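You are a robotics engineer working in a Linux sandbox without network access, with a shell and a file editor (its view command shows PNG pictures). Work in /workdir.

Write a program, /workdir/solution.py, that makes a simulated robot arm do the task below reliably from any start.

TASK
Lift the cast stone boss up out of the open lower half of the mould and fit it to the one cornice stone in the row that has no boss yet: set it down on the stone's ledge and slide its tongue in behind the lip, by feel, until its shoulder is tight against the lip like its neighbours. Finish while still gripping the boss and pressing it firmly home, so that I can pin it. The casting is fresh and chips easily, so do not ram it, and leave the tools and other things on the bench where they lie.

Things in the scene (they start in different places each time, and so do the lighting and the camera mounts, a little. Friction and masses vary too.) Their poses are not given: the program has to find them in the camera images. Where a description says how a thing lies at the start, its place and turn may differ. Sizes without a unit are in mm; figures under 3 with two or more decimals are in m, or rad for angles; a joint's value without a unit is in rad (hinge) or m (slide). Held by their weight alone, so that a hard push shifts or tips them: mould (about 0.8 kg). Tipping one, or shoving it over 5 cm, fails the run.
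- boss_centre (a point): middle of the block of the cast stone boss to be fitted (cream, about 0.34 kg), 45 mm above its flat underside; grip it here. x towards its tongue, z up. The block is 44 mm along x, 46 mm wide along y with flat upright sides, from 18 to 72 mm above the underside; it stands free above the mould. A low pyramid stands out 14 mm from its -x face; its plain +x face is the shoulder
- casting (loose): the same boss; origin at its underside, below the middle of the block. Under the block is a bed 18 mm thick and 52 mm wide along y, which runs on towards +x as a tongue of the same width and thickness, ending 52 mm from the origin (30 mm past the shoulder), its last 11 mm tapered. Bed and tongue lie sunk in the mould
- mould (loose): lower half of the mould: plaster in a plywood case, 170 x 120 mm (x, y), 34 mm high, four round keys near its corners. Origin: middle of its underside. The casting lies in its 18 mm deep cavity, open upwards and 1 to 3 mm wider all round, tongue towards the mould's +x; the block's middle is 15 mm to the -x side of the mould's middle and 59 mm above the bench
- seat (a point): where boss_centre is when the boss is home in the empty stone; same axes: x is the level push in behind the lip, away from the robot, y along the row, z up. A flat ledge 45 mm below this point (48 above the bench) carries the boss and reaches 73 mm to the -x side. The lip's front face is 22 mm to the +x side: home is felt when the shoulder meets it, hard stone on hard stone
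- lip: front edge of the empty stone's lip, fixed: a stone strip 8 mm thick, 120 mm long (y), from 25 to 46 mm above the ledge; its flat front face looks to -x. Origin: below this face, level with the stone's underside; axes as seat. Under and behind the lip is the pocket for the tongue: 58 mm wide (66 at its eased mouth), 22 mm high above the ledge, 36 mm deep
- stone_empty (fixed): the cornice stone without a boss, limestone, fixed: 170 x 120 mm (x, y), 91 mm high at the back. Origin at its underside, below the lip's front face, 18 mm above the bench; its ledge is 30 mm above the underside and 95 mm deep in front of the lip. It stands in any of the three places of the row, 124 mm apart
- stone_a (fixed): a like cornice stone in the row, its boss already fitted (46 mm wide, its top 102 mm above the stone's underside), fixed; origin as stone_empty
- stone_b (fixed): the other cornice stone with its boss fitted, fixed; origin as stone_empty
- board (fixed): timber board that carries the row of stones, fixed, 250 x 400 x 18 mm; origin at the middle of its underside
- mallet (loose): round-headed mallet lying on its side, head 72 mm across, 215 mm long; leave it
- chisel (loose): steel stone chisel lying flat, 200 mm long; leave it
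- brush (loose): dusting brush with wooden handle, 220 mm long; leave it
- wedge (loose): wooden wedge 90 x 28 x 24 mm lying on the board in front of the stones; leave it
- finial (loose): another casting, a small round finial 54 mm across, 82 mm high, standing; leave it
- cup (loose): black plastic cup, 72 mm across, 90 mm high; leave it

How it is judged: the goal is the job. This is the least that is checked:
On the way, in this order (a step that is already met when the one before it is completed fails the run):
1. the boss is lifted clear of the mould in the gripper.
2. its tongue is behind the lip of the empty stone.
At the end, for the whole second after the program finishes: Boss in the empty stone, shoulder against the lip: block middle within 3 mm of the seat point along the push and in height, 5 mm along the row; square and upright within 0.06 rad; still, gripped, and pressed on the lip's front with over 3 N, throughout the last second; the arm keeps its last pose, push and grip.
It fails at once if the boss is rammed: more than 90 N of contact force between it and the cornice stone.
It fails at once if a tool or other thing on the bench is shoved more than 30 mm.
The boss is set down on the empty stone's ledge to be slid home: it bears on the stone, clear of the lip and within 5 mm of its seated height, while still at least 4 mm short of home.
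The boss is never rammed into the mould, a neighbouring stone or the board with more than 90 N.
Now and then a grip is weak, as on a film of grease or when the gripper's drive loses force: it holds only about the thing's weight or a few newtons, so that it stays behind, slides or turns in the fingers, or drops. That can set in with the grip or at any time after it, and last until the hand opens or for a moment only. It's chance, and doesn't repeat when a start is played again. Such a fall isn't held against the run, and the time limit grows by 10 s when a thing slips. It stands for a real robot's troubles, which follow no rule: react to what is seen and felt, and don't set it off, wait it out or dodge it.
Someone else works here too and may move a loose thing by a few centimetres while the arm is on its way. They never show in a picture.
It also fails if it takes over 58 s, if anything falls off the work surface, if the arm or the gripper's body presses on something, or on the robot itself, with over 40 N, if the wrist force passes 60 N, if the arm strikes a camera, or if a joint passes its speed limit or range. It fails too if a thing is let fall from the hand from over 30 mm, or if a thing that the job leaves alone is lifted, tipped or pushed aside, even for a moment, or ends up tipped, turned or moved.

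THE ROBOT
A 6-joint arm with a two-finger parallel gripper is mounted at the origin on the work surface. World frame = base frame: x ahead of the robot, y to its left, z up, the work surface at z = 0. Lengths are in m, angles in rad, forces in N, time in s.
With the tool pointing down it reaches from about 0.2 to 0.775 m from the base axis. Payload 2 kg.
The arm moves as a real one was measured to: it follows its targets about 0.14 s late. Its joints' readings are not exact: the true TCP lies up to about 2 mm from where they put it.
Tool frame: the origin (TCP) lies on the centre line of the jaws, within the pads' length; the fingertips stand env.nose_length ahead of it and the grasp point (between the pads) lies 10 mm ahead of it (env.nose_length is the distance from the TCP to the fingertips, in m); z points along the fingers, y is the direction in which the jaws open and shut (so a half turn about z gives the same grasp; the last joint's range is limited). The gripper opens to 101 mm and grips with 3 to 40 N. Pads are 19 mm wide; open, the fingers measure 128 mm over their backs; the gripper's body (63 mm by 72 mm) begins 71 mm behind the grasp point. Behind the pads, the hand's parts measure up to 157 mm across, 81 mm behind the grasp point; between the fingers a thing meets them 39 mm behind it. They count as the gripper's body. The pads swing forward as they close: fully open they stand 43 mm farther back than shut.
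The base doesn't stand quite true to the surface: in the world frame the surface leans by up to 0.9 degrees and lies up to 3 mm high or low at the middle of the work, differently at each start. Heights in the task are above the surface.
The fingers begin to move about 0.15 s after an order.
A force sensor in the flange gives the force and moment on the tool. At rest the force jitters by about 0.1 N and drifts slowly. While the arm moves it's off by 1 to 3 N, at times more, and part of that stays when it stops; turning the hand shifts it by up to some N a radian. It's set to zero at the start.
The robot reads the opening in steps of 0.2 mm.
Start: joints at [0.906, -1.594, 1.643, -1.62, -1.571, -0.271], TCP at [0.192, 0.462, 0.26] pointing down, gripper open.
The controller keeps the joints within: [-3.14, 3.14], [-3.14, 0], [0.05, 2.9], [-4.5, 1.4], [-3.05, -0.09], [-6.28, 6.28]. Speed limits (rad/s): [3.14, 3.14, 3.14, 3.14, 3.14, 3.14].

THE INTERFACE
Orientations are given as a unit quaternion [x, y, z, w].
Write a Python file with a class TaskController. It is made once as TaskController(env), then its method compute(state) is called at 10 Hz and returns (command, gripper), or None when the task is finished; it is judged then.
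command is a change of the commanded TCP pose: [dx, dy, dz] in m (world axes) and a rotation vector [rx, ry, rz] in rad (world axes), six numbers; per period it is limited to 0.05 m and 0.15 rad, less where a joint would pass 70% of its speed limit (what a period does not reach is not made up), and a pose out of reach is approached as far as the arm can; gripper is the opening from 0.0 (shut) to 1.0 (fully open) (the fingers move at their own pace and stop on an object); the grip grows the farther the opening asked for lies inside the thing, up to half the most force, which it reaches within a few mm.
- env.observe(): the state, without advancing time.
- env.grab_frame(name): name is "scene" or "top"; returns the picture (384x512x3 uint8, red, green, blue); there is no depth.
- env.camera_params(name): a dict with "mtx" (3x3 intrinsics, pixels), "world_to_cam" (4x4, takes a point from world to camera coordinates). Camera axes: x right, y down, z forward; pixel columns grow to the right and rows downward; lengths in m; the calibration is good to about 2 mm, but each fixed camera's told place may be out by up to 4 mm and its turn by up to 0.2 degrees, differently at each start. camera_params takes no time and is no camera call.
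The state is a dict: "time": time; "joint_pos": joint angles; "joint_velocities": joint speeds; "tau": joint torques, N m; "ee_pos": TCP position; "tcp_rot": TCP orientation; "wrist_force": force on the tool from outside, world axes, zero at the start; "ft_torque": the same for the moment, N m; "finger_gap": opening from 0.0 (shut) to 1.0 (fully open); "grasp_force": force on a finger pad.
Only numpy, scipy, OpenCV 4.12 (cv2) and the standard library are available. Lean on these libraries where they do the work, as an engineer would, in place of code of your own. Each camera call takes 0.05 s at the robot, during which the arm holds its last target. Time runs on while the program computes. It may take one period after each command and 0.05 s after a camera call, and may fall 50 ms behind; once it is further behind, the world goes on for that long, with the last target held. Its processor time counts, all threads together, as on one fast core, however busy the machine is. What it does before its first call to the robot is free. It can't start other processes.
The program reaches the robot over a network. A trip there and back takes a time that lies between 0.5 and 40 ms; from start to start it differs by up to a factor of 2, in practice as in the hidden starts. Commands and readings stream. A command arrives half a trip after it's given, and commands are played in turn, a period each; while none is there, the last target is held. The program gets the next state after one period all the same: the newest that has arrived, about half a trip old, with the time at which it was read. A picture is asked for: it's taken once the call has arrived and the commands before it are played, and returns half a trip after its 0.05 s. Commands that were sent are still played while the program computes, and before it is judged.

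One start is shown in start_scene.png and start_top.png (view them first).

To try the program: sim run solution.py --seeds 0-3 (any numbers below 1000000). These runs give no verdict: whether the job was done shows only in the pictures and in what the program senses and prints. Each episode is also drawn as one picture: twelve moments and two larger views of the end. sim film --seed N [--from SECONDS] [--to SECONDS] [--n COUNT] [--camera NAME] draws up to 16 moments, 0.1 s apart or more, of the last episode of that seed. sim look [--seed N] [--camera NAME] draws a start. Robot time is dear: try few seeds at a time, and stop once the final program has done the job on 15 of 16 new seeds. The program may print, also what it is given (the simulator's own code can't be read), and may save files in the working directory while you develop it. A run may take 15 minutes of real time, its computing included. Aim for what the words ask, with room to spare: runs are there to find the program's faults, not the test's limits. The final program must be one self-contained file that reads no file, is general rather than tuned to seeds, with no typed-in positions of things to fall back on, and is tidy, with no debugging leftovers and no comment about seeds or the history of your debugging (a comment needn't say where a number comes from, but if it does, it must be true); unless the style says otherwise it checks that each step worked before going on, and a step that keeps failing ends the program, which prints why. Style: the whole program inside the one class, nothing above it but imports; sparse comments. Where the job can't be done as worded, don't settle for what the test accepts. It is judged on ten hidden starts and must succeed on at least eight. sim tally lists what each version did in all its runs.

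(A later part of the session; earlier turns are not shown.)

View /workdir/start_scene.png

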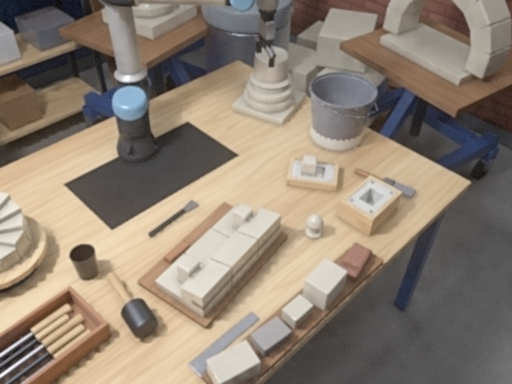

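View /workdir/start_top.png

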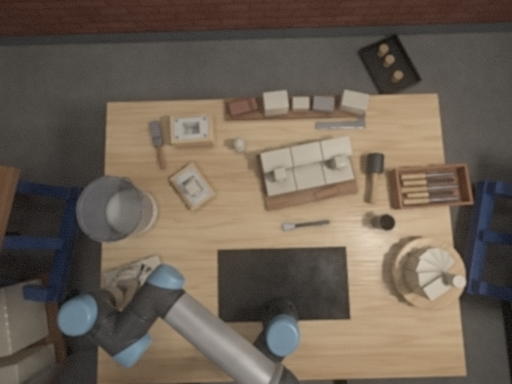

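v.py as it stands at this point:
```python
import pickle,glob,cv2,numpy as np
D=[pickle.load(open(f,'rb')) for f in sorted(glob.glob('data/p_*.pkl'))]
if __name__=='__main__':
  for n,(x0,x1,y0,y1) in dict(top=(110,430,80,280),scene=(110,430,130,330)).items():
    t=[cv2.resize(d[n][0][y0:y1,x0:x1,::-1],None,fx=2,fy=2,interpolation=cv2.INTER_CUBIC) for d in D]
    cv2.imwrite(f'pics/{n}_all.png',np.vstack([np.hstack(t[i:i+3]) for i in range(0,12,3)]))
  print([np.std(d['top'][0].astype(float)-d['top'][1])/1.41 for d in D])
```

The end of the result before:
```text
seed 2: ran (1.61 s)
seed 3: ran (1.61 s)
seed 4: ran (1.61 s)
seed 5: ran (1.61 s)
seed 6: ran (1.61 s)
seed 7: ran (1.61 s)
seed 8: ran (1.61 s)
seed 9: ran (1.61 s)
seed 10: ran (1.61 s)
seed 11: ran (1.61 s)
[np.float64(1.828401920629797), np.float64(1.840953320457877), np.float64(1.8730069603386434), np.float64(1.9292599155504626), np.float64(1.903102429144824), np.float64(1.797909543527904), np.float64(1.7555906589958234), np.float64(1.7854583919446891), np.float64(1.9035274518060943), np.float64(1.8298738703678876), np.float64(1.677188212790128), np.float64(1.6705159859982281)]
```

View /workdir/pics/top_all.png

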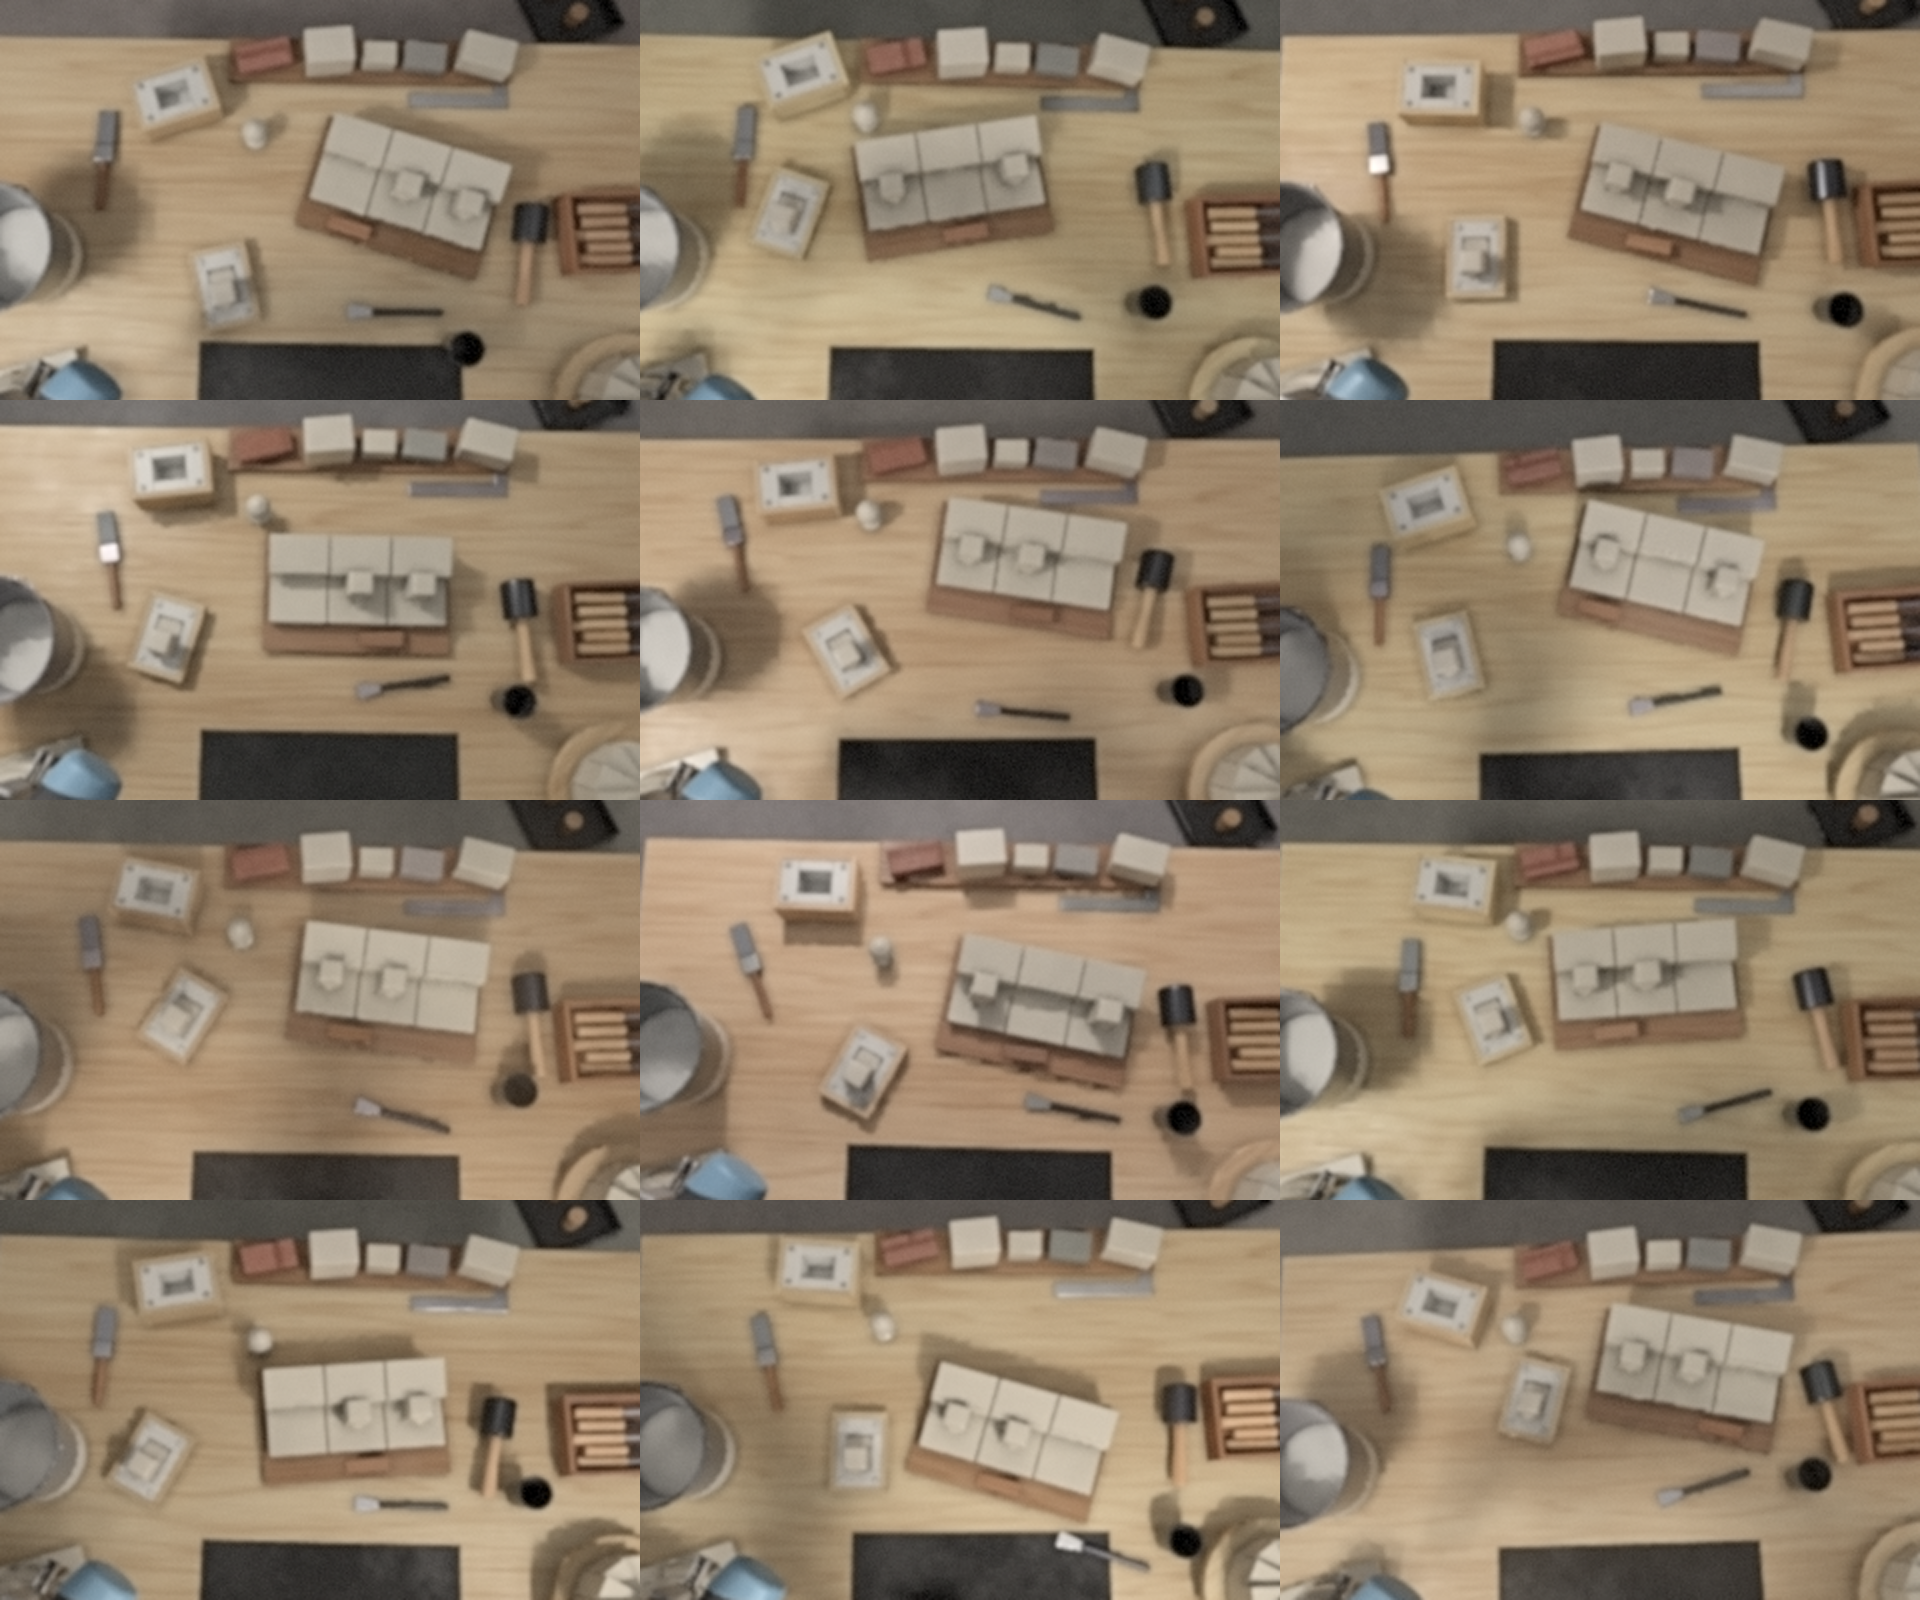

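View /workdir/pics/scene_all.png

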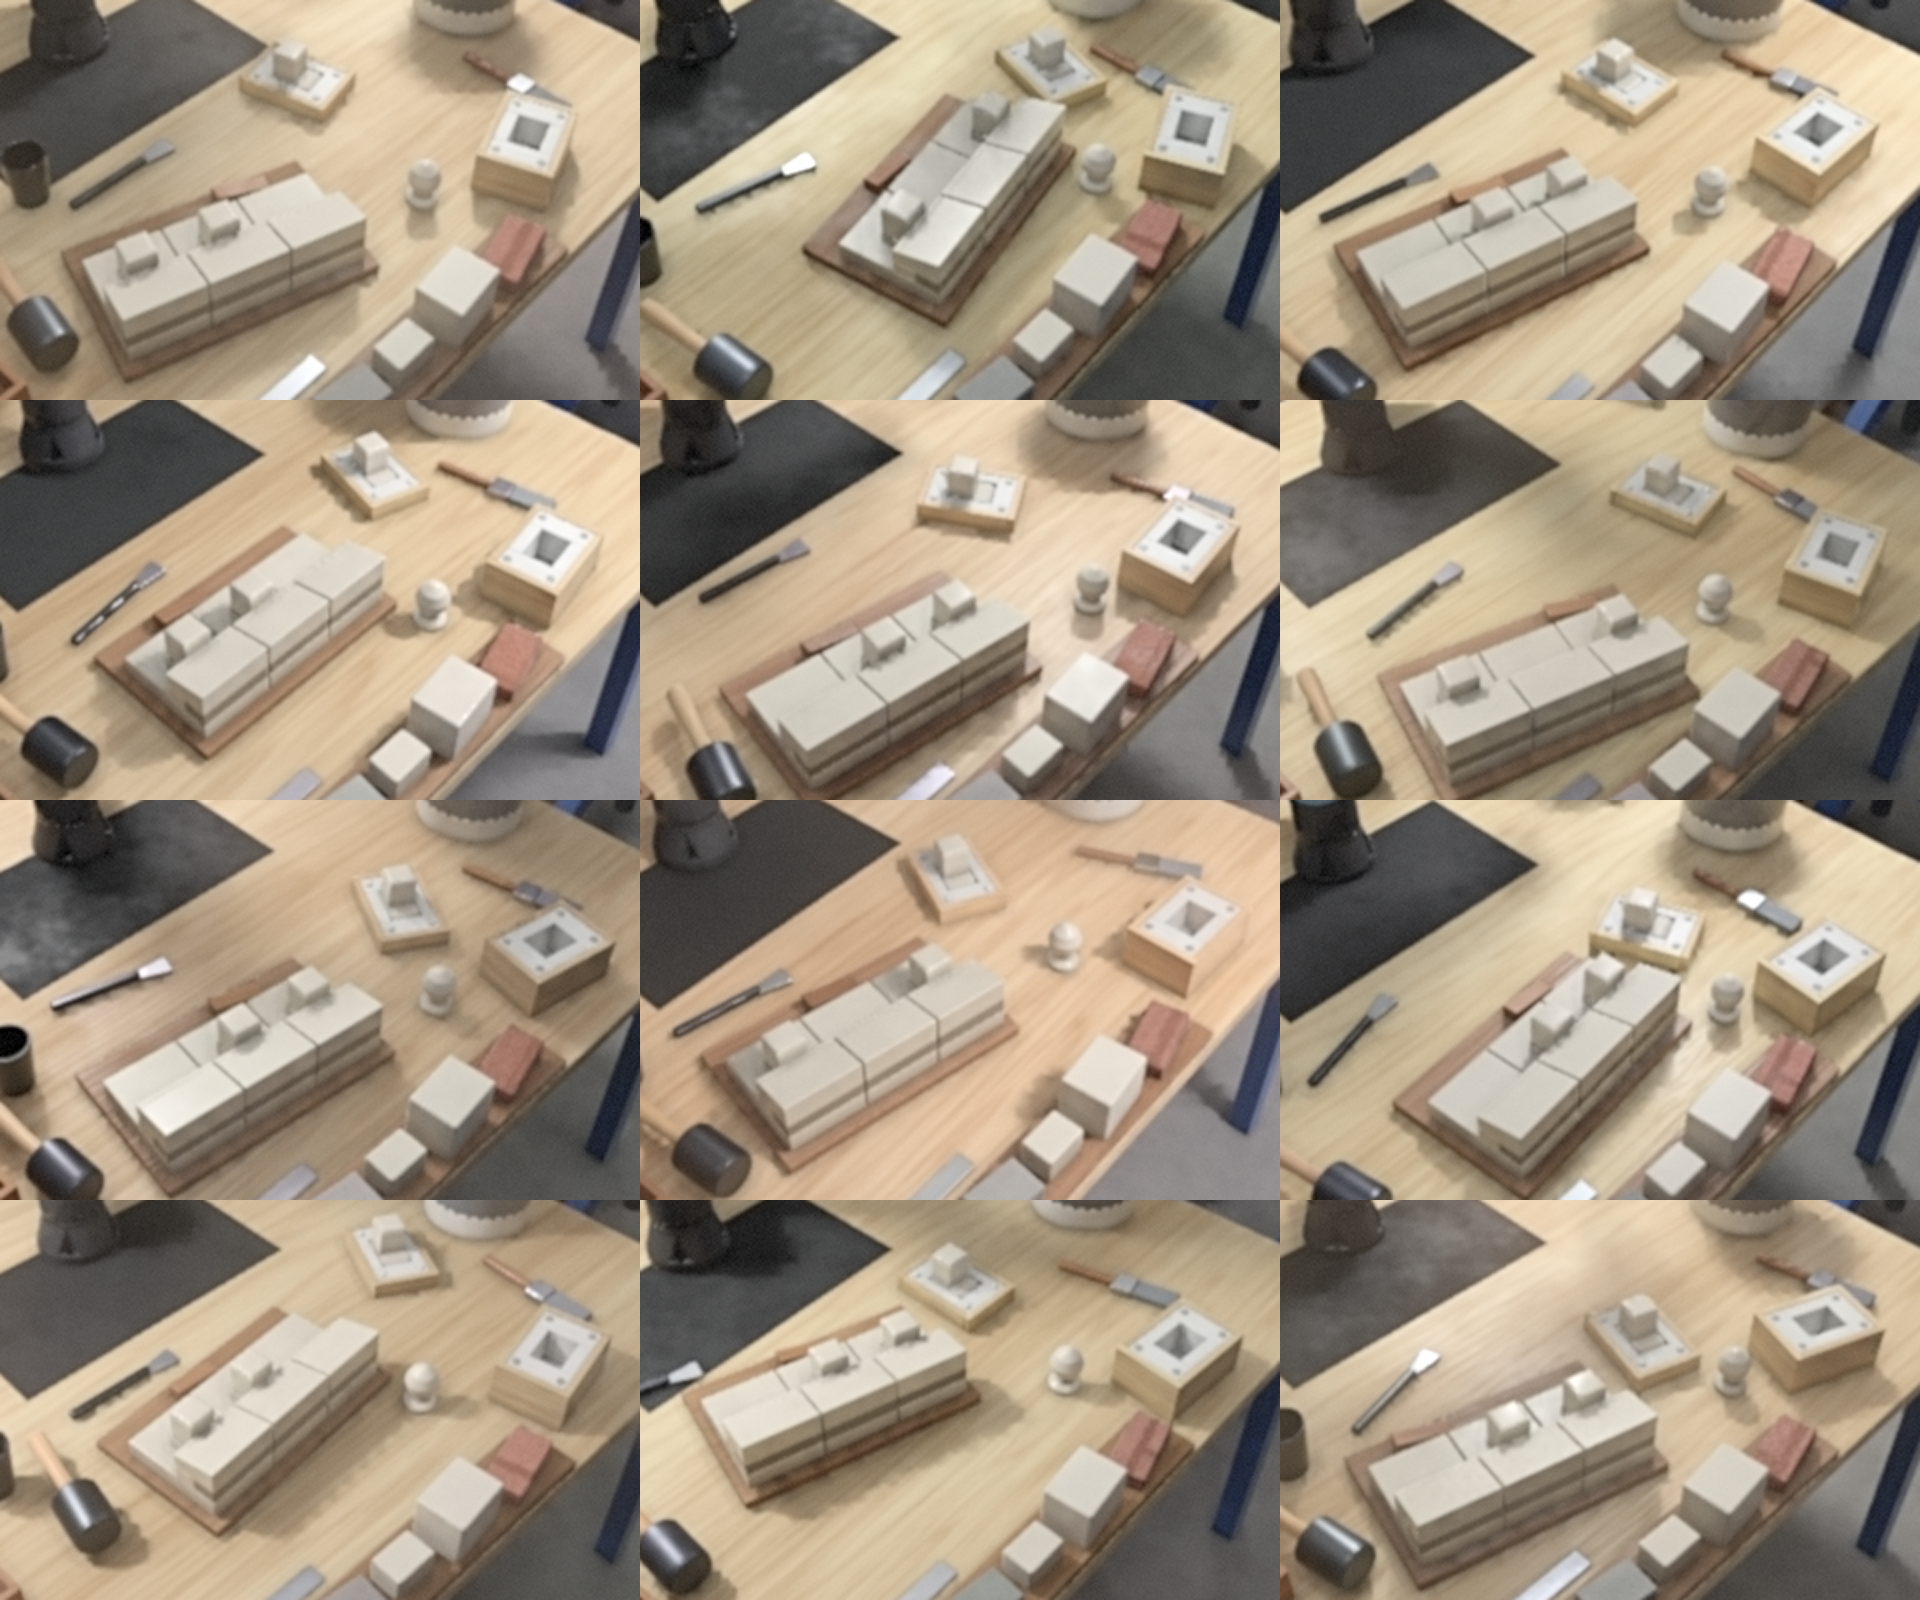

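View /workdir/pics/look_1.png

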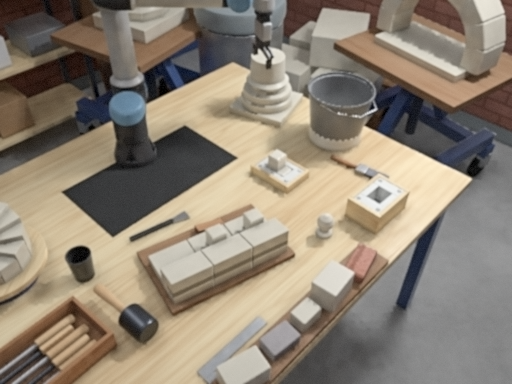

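```bash
cd /workdir; cat > z.py <<'E'
from v import *
def crop(d,n,cx,cy,w,h,s):
    im=np.mean(d[n],0).astype(np.float32)[cy-h:cy+h,cx-w:cx+w,::-1]
    return np.clip(cv2.resize(im,None,fx=s,fy=s,interpolation=cv2.INTER_LANCZOS4),0,255).astype(np.uint8)
cv2.imwrite('pics/z1.png',np.vstack([np.hstack([crop(D[3],'top',290,178,66,48,7),crop(D[3],'scene',232,250,77,56,6)]),np.hstack([crop(D[1],'top',268,175,66,48,7),crop(D[1],'scene',260,232,77,56,6)])]))
cv2.imwrite('pics/z2.png',np.vstack([np.hstack([crop(D[3],'top',194,200,32,28,10),crop(D[3],'scene',297,166,32,28,10),crop(D[2],'top',210,208,32,28,10)]),np.hstack([crop(D[4],'top',214,205,32,28,10),crop(D[4],'scene',275,175,32,28,10),crop(D[2],'scene',280,168,32,28,10)])]))
E
python3 z.py
```

View /workdir/pics/z1.png

View /workdir/pics/z2.png

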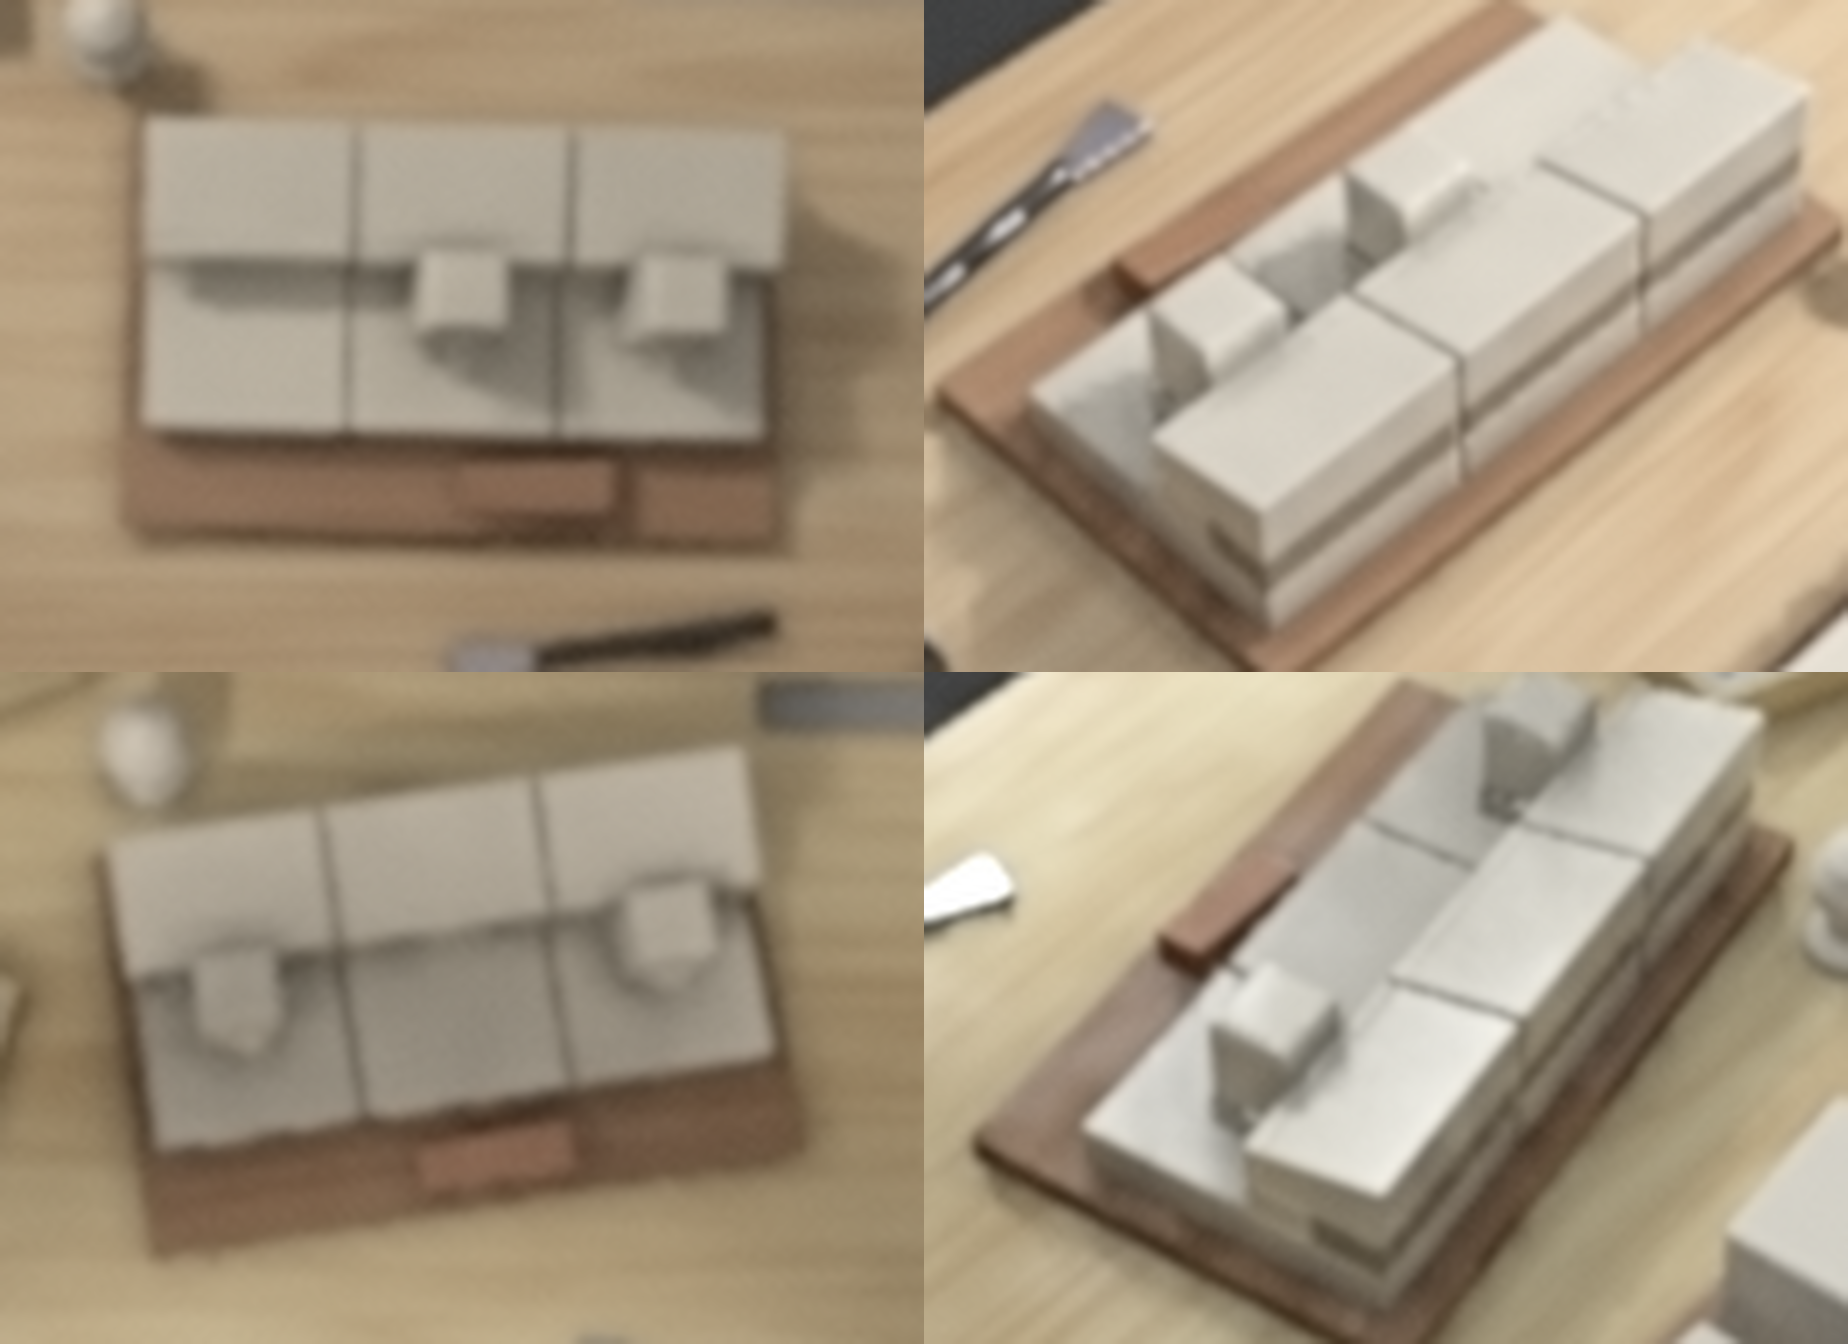

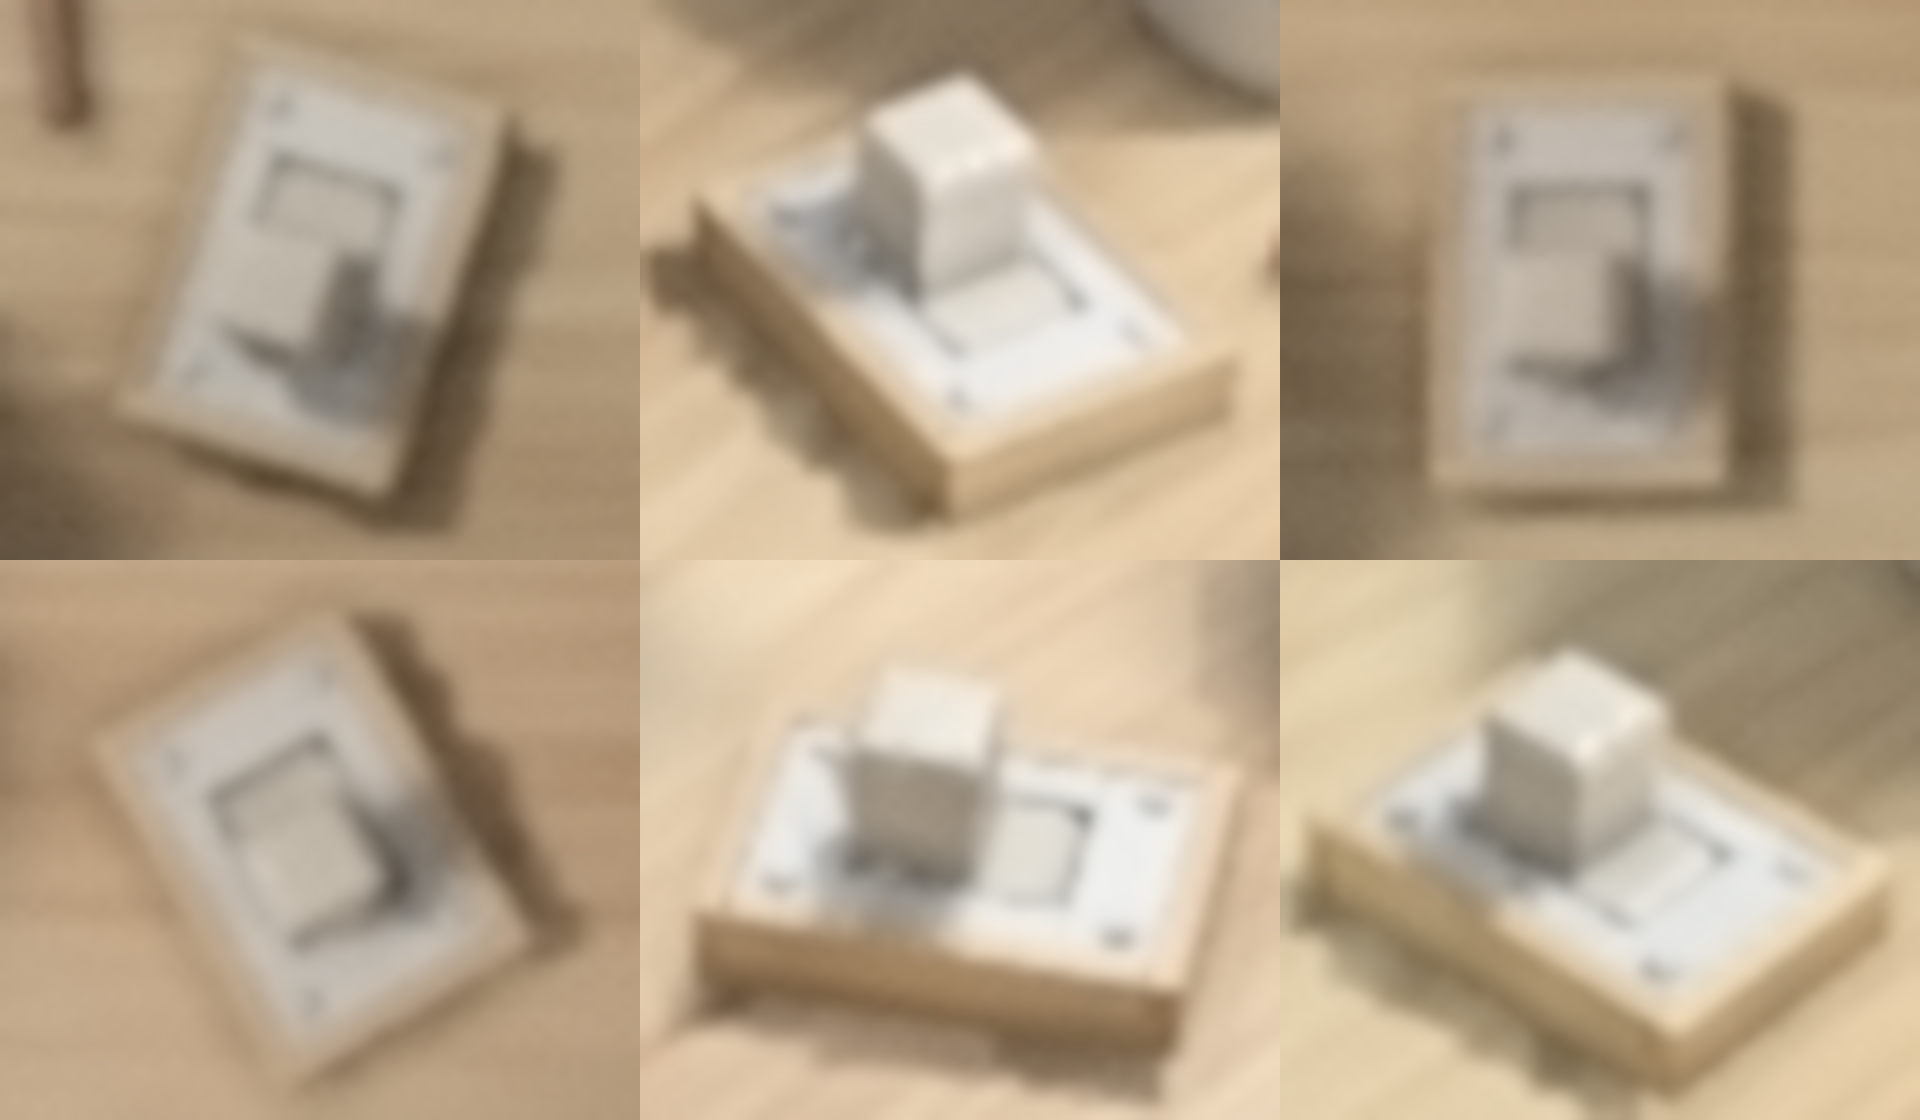

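```bash
cd /workdir; cat > c.py <<'E'
from v import *
def proj(p,P):
    q=P@p['world_to_cam'][:3,:3].T+p['world_to_cam'][:3,3]
    q=q@p['mtx'].T
    return (q[...,:2]/q[...,2:]).astype(np.float32)
def rect(im,p,z,res=.004):
    X,Y=np.meshgrid(np.arange(.1,.85,res),np.arange(-.6,.6,res),indexing='ij')
    uv=proj(p,np.stack([X,Y,X*0+z],-1))
    return cv2.remap(im,uv,None,cv2.INTER_LINEAR)
if __name__=='__main__':
  t=[]
  for d in D:
    im=np.mean(d['top'],0).astype(np.float32)
    r=np.log(rect(im,d['top_p'],.034)+8)
    c=r[...,0]*.5+r[...,1]*.5-r[...,2]
    med=np.median(c)
    print(med,[np.round(np.linalg.inv(d[n+'_p']['world_to_cam'])[:3,3],3) for n in ('top','scene')])
    t.append(cv2.resize(np.clip((c-med+.45)*400,0,255).astype(np.uint8)[::-1,::-1],None,fx=2,fy=2))
  cv2.imwrite('pics/c.png',np.vstack([np.hstack(t[i:i+3]) for i in range(0,12,3)]))
E
python3 c.py
```

View /workdir/pics/c.png

```text
0.25372052 [array([0.354, 0.047, 1.228]), array([ 1.332, -0.798,  1.154])]
0.27326202 [array([0.37 , 0.078, 1.211]), array([ 1.329, -0.768,  1.152])]
0.27835083 [array([0.348, 0.037, 1.207]), array([ 1.301, -0.776,  1.148])]
0.27105784 [array([0.362, 0.04 , 1.237]), array([ 1.304, -0.77 ,  1.162])]
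0.26778746 [array([0.358, 0.041, 1.24 ]), array([ 1.343, -0.784,  1.144])]
0.26861024 [array([0.382, 0.051, 1.238]), array([ 1.355, -0.77 ,  1.146])]
0.29055953 [array([0.364, 0.058, 1.21 ]), array([ 1.345, -0.765,  1.156])]
0.2637427 [array([0.332, 0.043, 1.217]), array([ 1.299, -0.798,  1.132])]
0.2776749 [array([0.38 , 0.057, 1.226]), array([ 1.315, -0.764,  1.159])]
0.2683661 [array([0.361, 0.074, 1.242]), array([ 1.336, -0.749,  1.151])]
0.27527118 [array([0.359, 0.064, 1.239]), array([ 1.307, -0.769,  1.174])]
0.25767136 [array([0.363, 0.044, 1.232]), array([ 1.354, -0.784,  1.125])]
```

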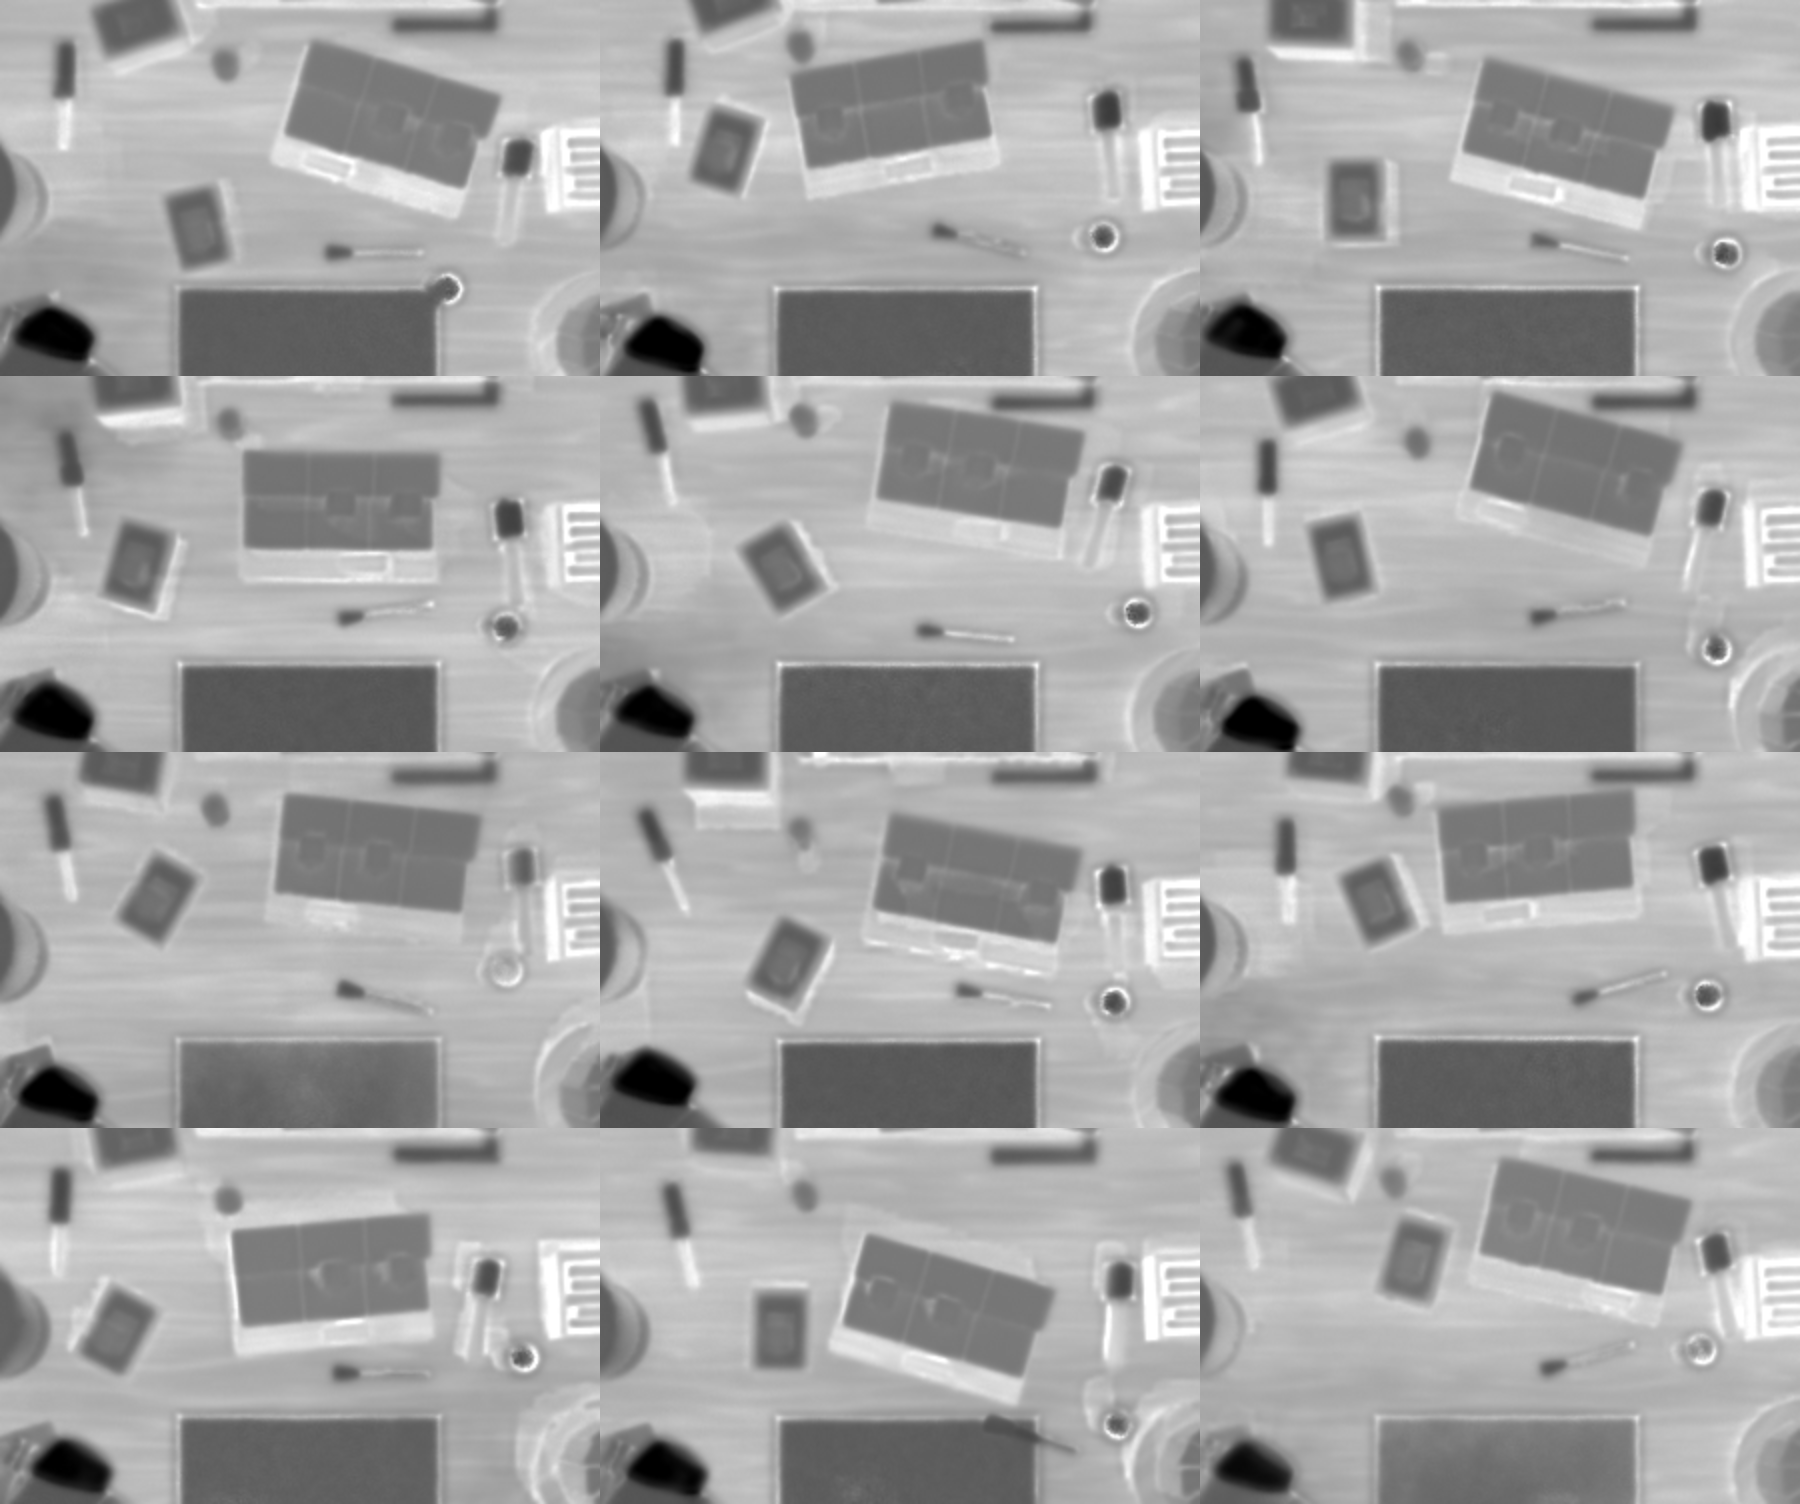

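```bash
cd /workdir; cat > f.py <<'E'
from c import *
import time, itertools
from scipy.optimize import minimize
from scipy.spatial.transform import Rotation as Rot
def view(d,n):
    l=np.log(np.mean(d[n][:2],0).astype(np.float32)+8)
    c=(l[...,0]+l[...,1])/2-l[...,2]; L=l.mean(2)
    p=d[n+'_p']
    return dict(p=p,c=c,L=L,eye=np.linalg.inv(p['world_to_cam'])[:3,3],g=np.dstack([cv2.Scharr(a,-1,*k)/32 for a in (c,L) for k in ((1,0),(0,1))]))
def coarse(v,z,size,rim,angles):
    res=.005
    r=rect(v['c'],v['p'],z,res); r=np.clip(r-np.median(r),-.2,0)
    n=int((np.hypot(*size)/2+rim)/res)+2
    X,Y=np.mgrid[-n:n+1,-n:n+1]*res
    out=[]
    for a in angles:
        dd=np.maximum(abs(X*np.cos(a)+Y*np.sin(a))-size[0]/2,abs(-X*np.sin(a)+Y*np.cos(a))-size[1]/2)
        i=dd<0;o=(dd>=0)&(dd<rim)
        T=(o/o.sum()-i/i.sum()).astype(np.float32)
        s=cv2.filter2D(r,-1,T,borderType=cv2.BORDER_CONSTANT)
        k=np.unravel_index(s.argmax(),s.shape)
        out.append((s.max(),.1+k[0]*res,-.6+k[1]*res,a))
    return max(out)
def rectedges(x0,x1,y0,y1,z): 
    c=[(x0,y0,z),(x1,y0,z),(x1,y1,z),(x0,y1,z)]
    return [(c[i],c[(i+1)%4]) for i in range(4)]
def sample(E):
    P=[];T=[]
    for a,b in np.array(E,float)/1000:
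        L=np.linalg.norm(b-a);n=max(2,int(L/.005))
        t=np.linspace(.004,L-.004,n)[:,None]
        P.append(a+t*(b-a)/L);T.append(np.tile((b-a)/L,(n,1)))
    return np.vstack(P),np.vstack(T)
def vis(P,eye,B):
    ok=np.ones(len(P),bool)
    for b in np.array(B,float).reshape(-1,3,2)/1000:
        d=eye-P
        t=(np.stack([b[:,0]+3e-4,b[:,1]-3e-4])[:,None]-P)/d
        ok&=~(np.maximum(t.min(0).max(1),0)<t.max(0).min(1))
    return ok
def Rz(a): return Rot.from_rotvec([0,0,a]).as_matrix()
def fit(v,E,B,q,wl=.3):
    P,T=sample(E); R=Rz(q[2]); o=np.array([q[0],q[1],0])
    k=vis(P,(v['eye']-o)@R,B);P=P[k];T=T[k]
    t=proj(v['p'],(P+T*.005)@R.T+o)-proj(v['p'],P@R.T+o); t/=np.linalg.norm(t,axis=1)[:,None]
    def f(x):
        uv=proj(v['p'],P@Rz(x[2]).T+[x[0],x[1],0])
        g=cv2.remap(v['g'],uv[None],None,cv2.INTER_CUBIC)[0]
        a=g[:,0]*t[:,1]-g[:,1]*t[:,0];b=g[:,2]*t[:,1]-g[:,3]*t[:,0]
        return -np.mean(np.log1p((a*a+(wl*b)**2)/.015**2))
    r=minimize(f,q,method='Nelder-Mead',options=dict(initial_simplex=q+np.vstack([[0,0,0],np.diag([.004,.004,.03])]),xatol=1e-4,fatol=1e-3))
    return r.x,-r.fun,P
RE=rectedges(-95,75,-184,184,48)[::2]+rectedges(-95,75,-184,184,48)[3:]+rectedges(0,75,-184,184,109)+rectedges(-95,75,-184,184,18)
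RB=[(-95,75,-184,184,18,48),(0,75,-184,184,48,109)]
ME=rectedges(-75,75,-50,50,34)
MB=[(-37,7,-23,23,34,88)]
def unwarp(v,im,q,z,w,h,s=.0005):
    X,Y=np.meshgrid(np.arange(w,-w,-s),np.arange(h,-h,-s),indexing='ij')
    return cv2.remap(im,proj(v['p'],np.stack([X,Y,X*0+z],-1)@Rz(q[2]).T+[q[0],q[1],0]),None,cv2.INTER_CUBIC)
if __name__=='__main__':
  np.set_printoptions(precision=3,suppress=True,linewidth=200)
  A={};
  for d in D:
    V=[view(d,n) for n in ('top','scene')]
    t0=time.process_time()
    r=coarse(V[0],.08,(.185,.372),.015,np.arange(-.8,.8,.05)); m=coarse(V[0],.034,(.15,.1),.015,np.arange(-1.57,1.57,.1))
    t1=time.process_time()
    R=[fit(v,RE,RB,np.array(r[1:])) for v in V]; M=[fit(v,ME,MB,np.array(m[1:])) for v in V]
    print(np.array(r),R[0][0],(R[1][0]-R[0][0])*1000,np.array(m),M[0][0],(M[1][0]-M[0][0])*1000,round(t1-t0,2),round(time.process_time()-t1,2))
    for i,n in enumerate(('top','scene')):
        im=np.mean(d[n],0).astype(np.float32)
        A.setdefault('m'+n,[]).append(unwarp(V[i],im,M[i][0],.034,.1,.075,.00025))
        A.setdefault('r'+n,[]).append(unwarp(V[i],im,R[i][0],.109,.15,.23))
  A={k:np.clip(np.mean(a,0),0,255).astype(np.uint8)[...,::-1] for k,a in A.items()}
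  cv2.imwrite('pics/a1.png',np.hstack([A['mtop'],A['mscene']]));cv2.imwrite('pics/a2.png',np.hstack([A['rtop'],A['rscene']]))
E
python3 f.py
```

View /workdir/pics/a1.png

View /workdir/pics/a2.png

```text
[0.141 0.19  0.045 0.   ] [ 0.205  0.052 -0.004] [  6.546 -16.457  10.872] [ 0.141  0.8    0.33  -1.47 ] [ 0.813  0.313 -1.295] [-17.171  15.645 -49.898] 0.17 0.03
[ 0.142  0.18  -0.065  0.   ] [ 0.2   -0.074  0.003] [-12.264   8.722 -10.537] [ 0.141  0.55   0.35  -0.27 ] [ 0.554  0.339 -0.309] [ 7.066 -7.418 20.099] 0.17 0.02
[0.148 0.18  0.04  0.   ] [ 0.206  0.05  -0.004] [  5.138 -27.179  17.348] [0.135 0.805 0.38  1.43 ] [0.809 0.381 1.502] [ 3.871  2.272 78.041] 0.17 0.02
[ 0.15   0.19  -0.075  0.   ] [ 0.204 -0.083  0.018] [-70.027  42.074  70.969] [ 0.129  0.475  0.325 -0.27 ] [ 0.463  0.318 -0.279] [17.55  -6.972 29.667] 0.16 0.02
[ 0.147  0.18  -0.07   0.   ] [ 0.205 -0.078  0.009] [-25.706   3.905  53.983] [0.135 0.465 0.235 0.53 ] [0.468 0.227 0.508] [ 3.757 -0.453 51.103] 0.2 0.03
[0.141 0.185 0.045 0.   ] [ 0.201  0.053 -0.   ] [  4.557 -17.019  -1.252] [0.146 0.485 0.315 0.23 ] [0.492 0.317 0.218] [-0.227 -1.379 26.39 ] 0.2 0.03
[ 0.124  0.185 -0.075  0.   ] [ 0.203 -0.08   0.003] [ 7.926 -6.272  1.227] [ 0.135  0.555  0.28  -0.47 ] [ 0.555  0.283 -0.513] [  2.811  -3.767 -20.95 ] 0.2 0.03
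[ 0.147  0.19  -0.075  0.   ] [ 0.204 -0.081  0.007] [ 12.982 -36.34    5.46 ] [ 0.134  0.43   0.225 -0.47 ] [ 0.434  0.225 -0.463] [ -3.883   4.627 -23.561] 0.2 0.03
[ 0.153  0.185 -0.07   0.   ] [ 0.205 -0.078 -0.   ] [5.468 2.842 0.692] [0.139 0.55  0.245 0.43 ] [0.55  0.236 0.401] [ 8.446  4.379 22.466] 0.2 0.02
[0.14  0.19  0.045 0.   ] [ 0.204  0.05  -0.005] [ 23.072 -28.866   1.316] [ 0.133  0.445  0.36  -0.47 ] [ 0.443  0.363 -0.474] [ 18.585 -11.675 -34.686] 0.19 0.03
[0.143 0.19  0.045 0.   ] [ 0.197  0.051 -0.   ] [ 18.861 -15.062   4.41 ] [ 0.135  0.445  0.235 -0.07 ] [ 0.449  0.236 -0.023] [  6.127 -10.695 -37.35 ] 0.18 0.02
[ 0.108  0.18  -0.07   0.   ] [ 0.203 -0.08   0.005] [-23.668   9.205  23.205] [0.133 0.8   0.37  1.43 ] [0.806 0.371 1.261] [-32.669  -1.516 -10.894] 0.16 0.02
```

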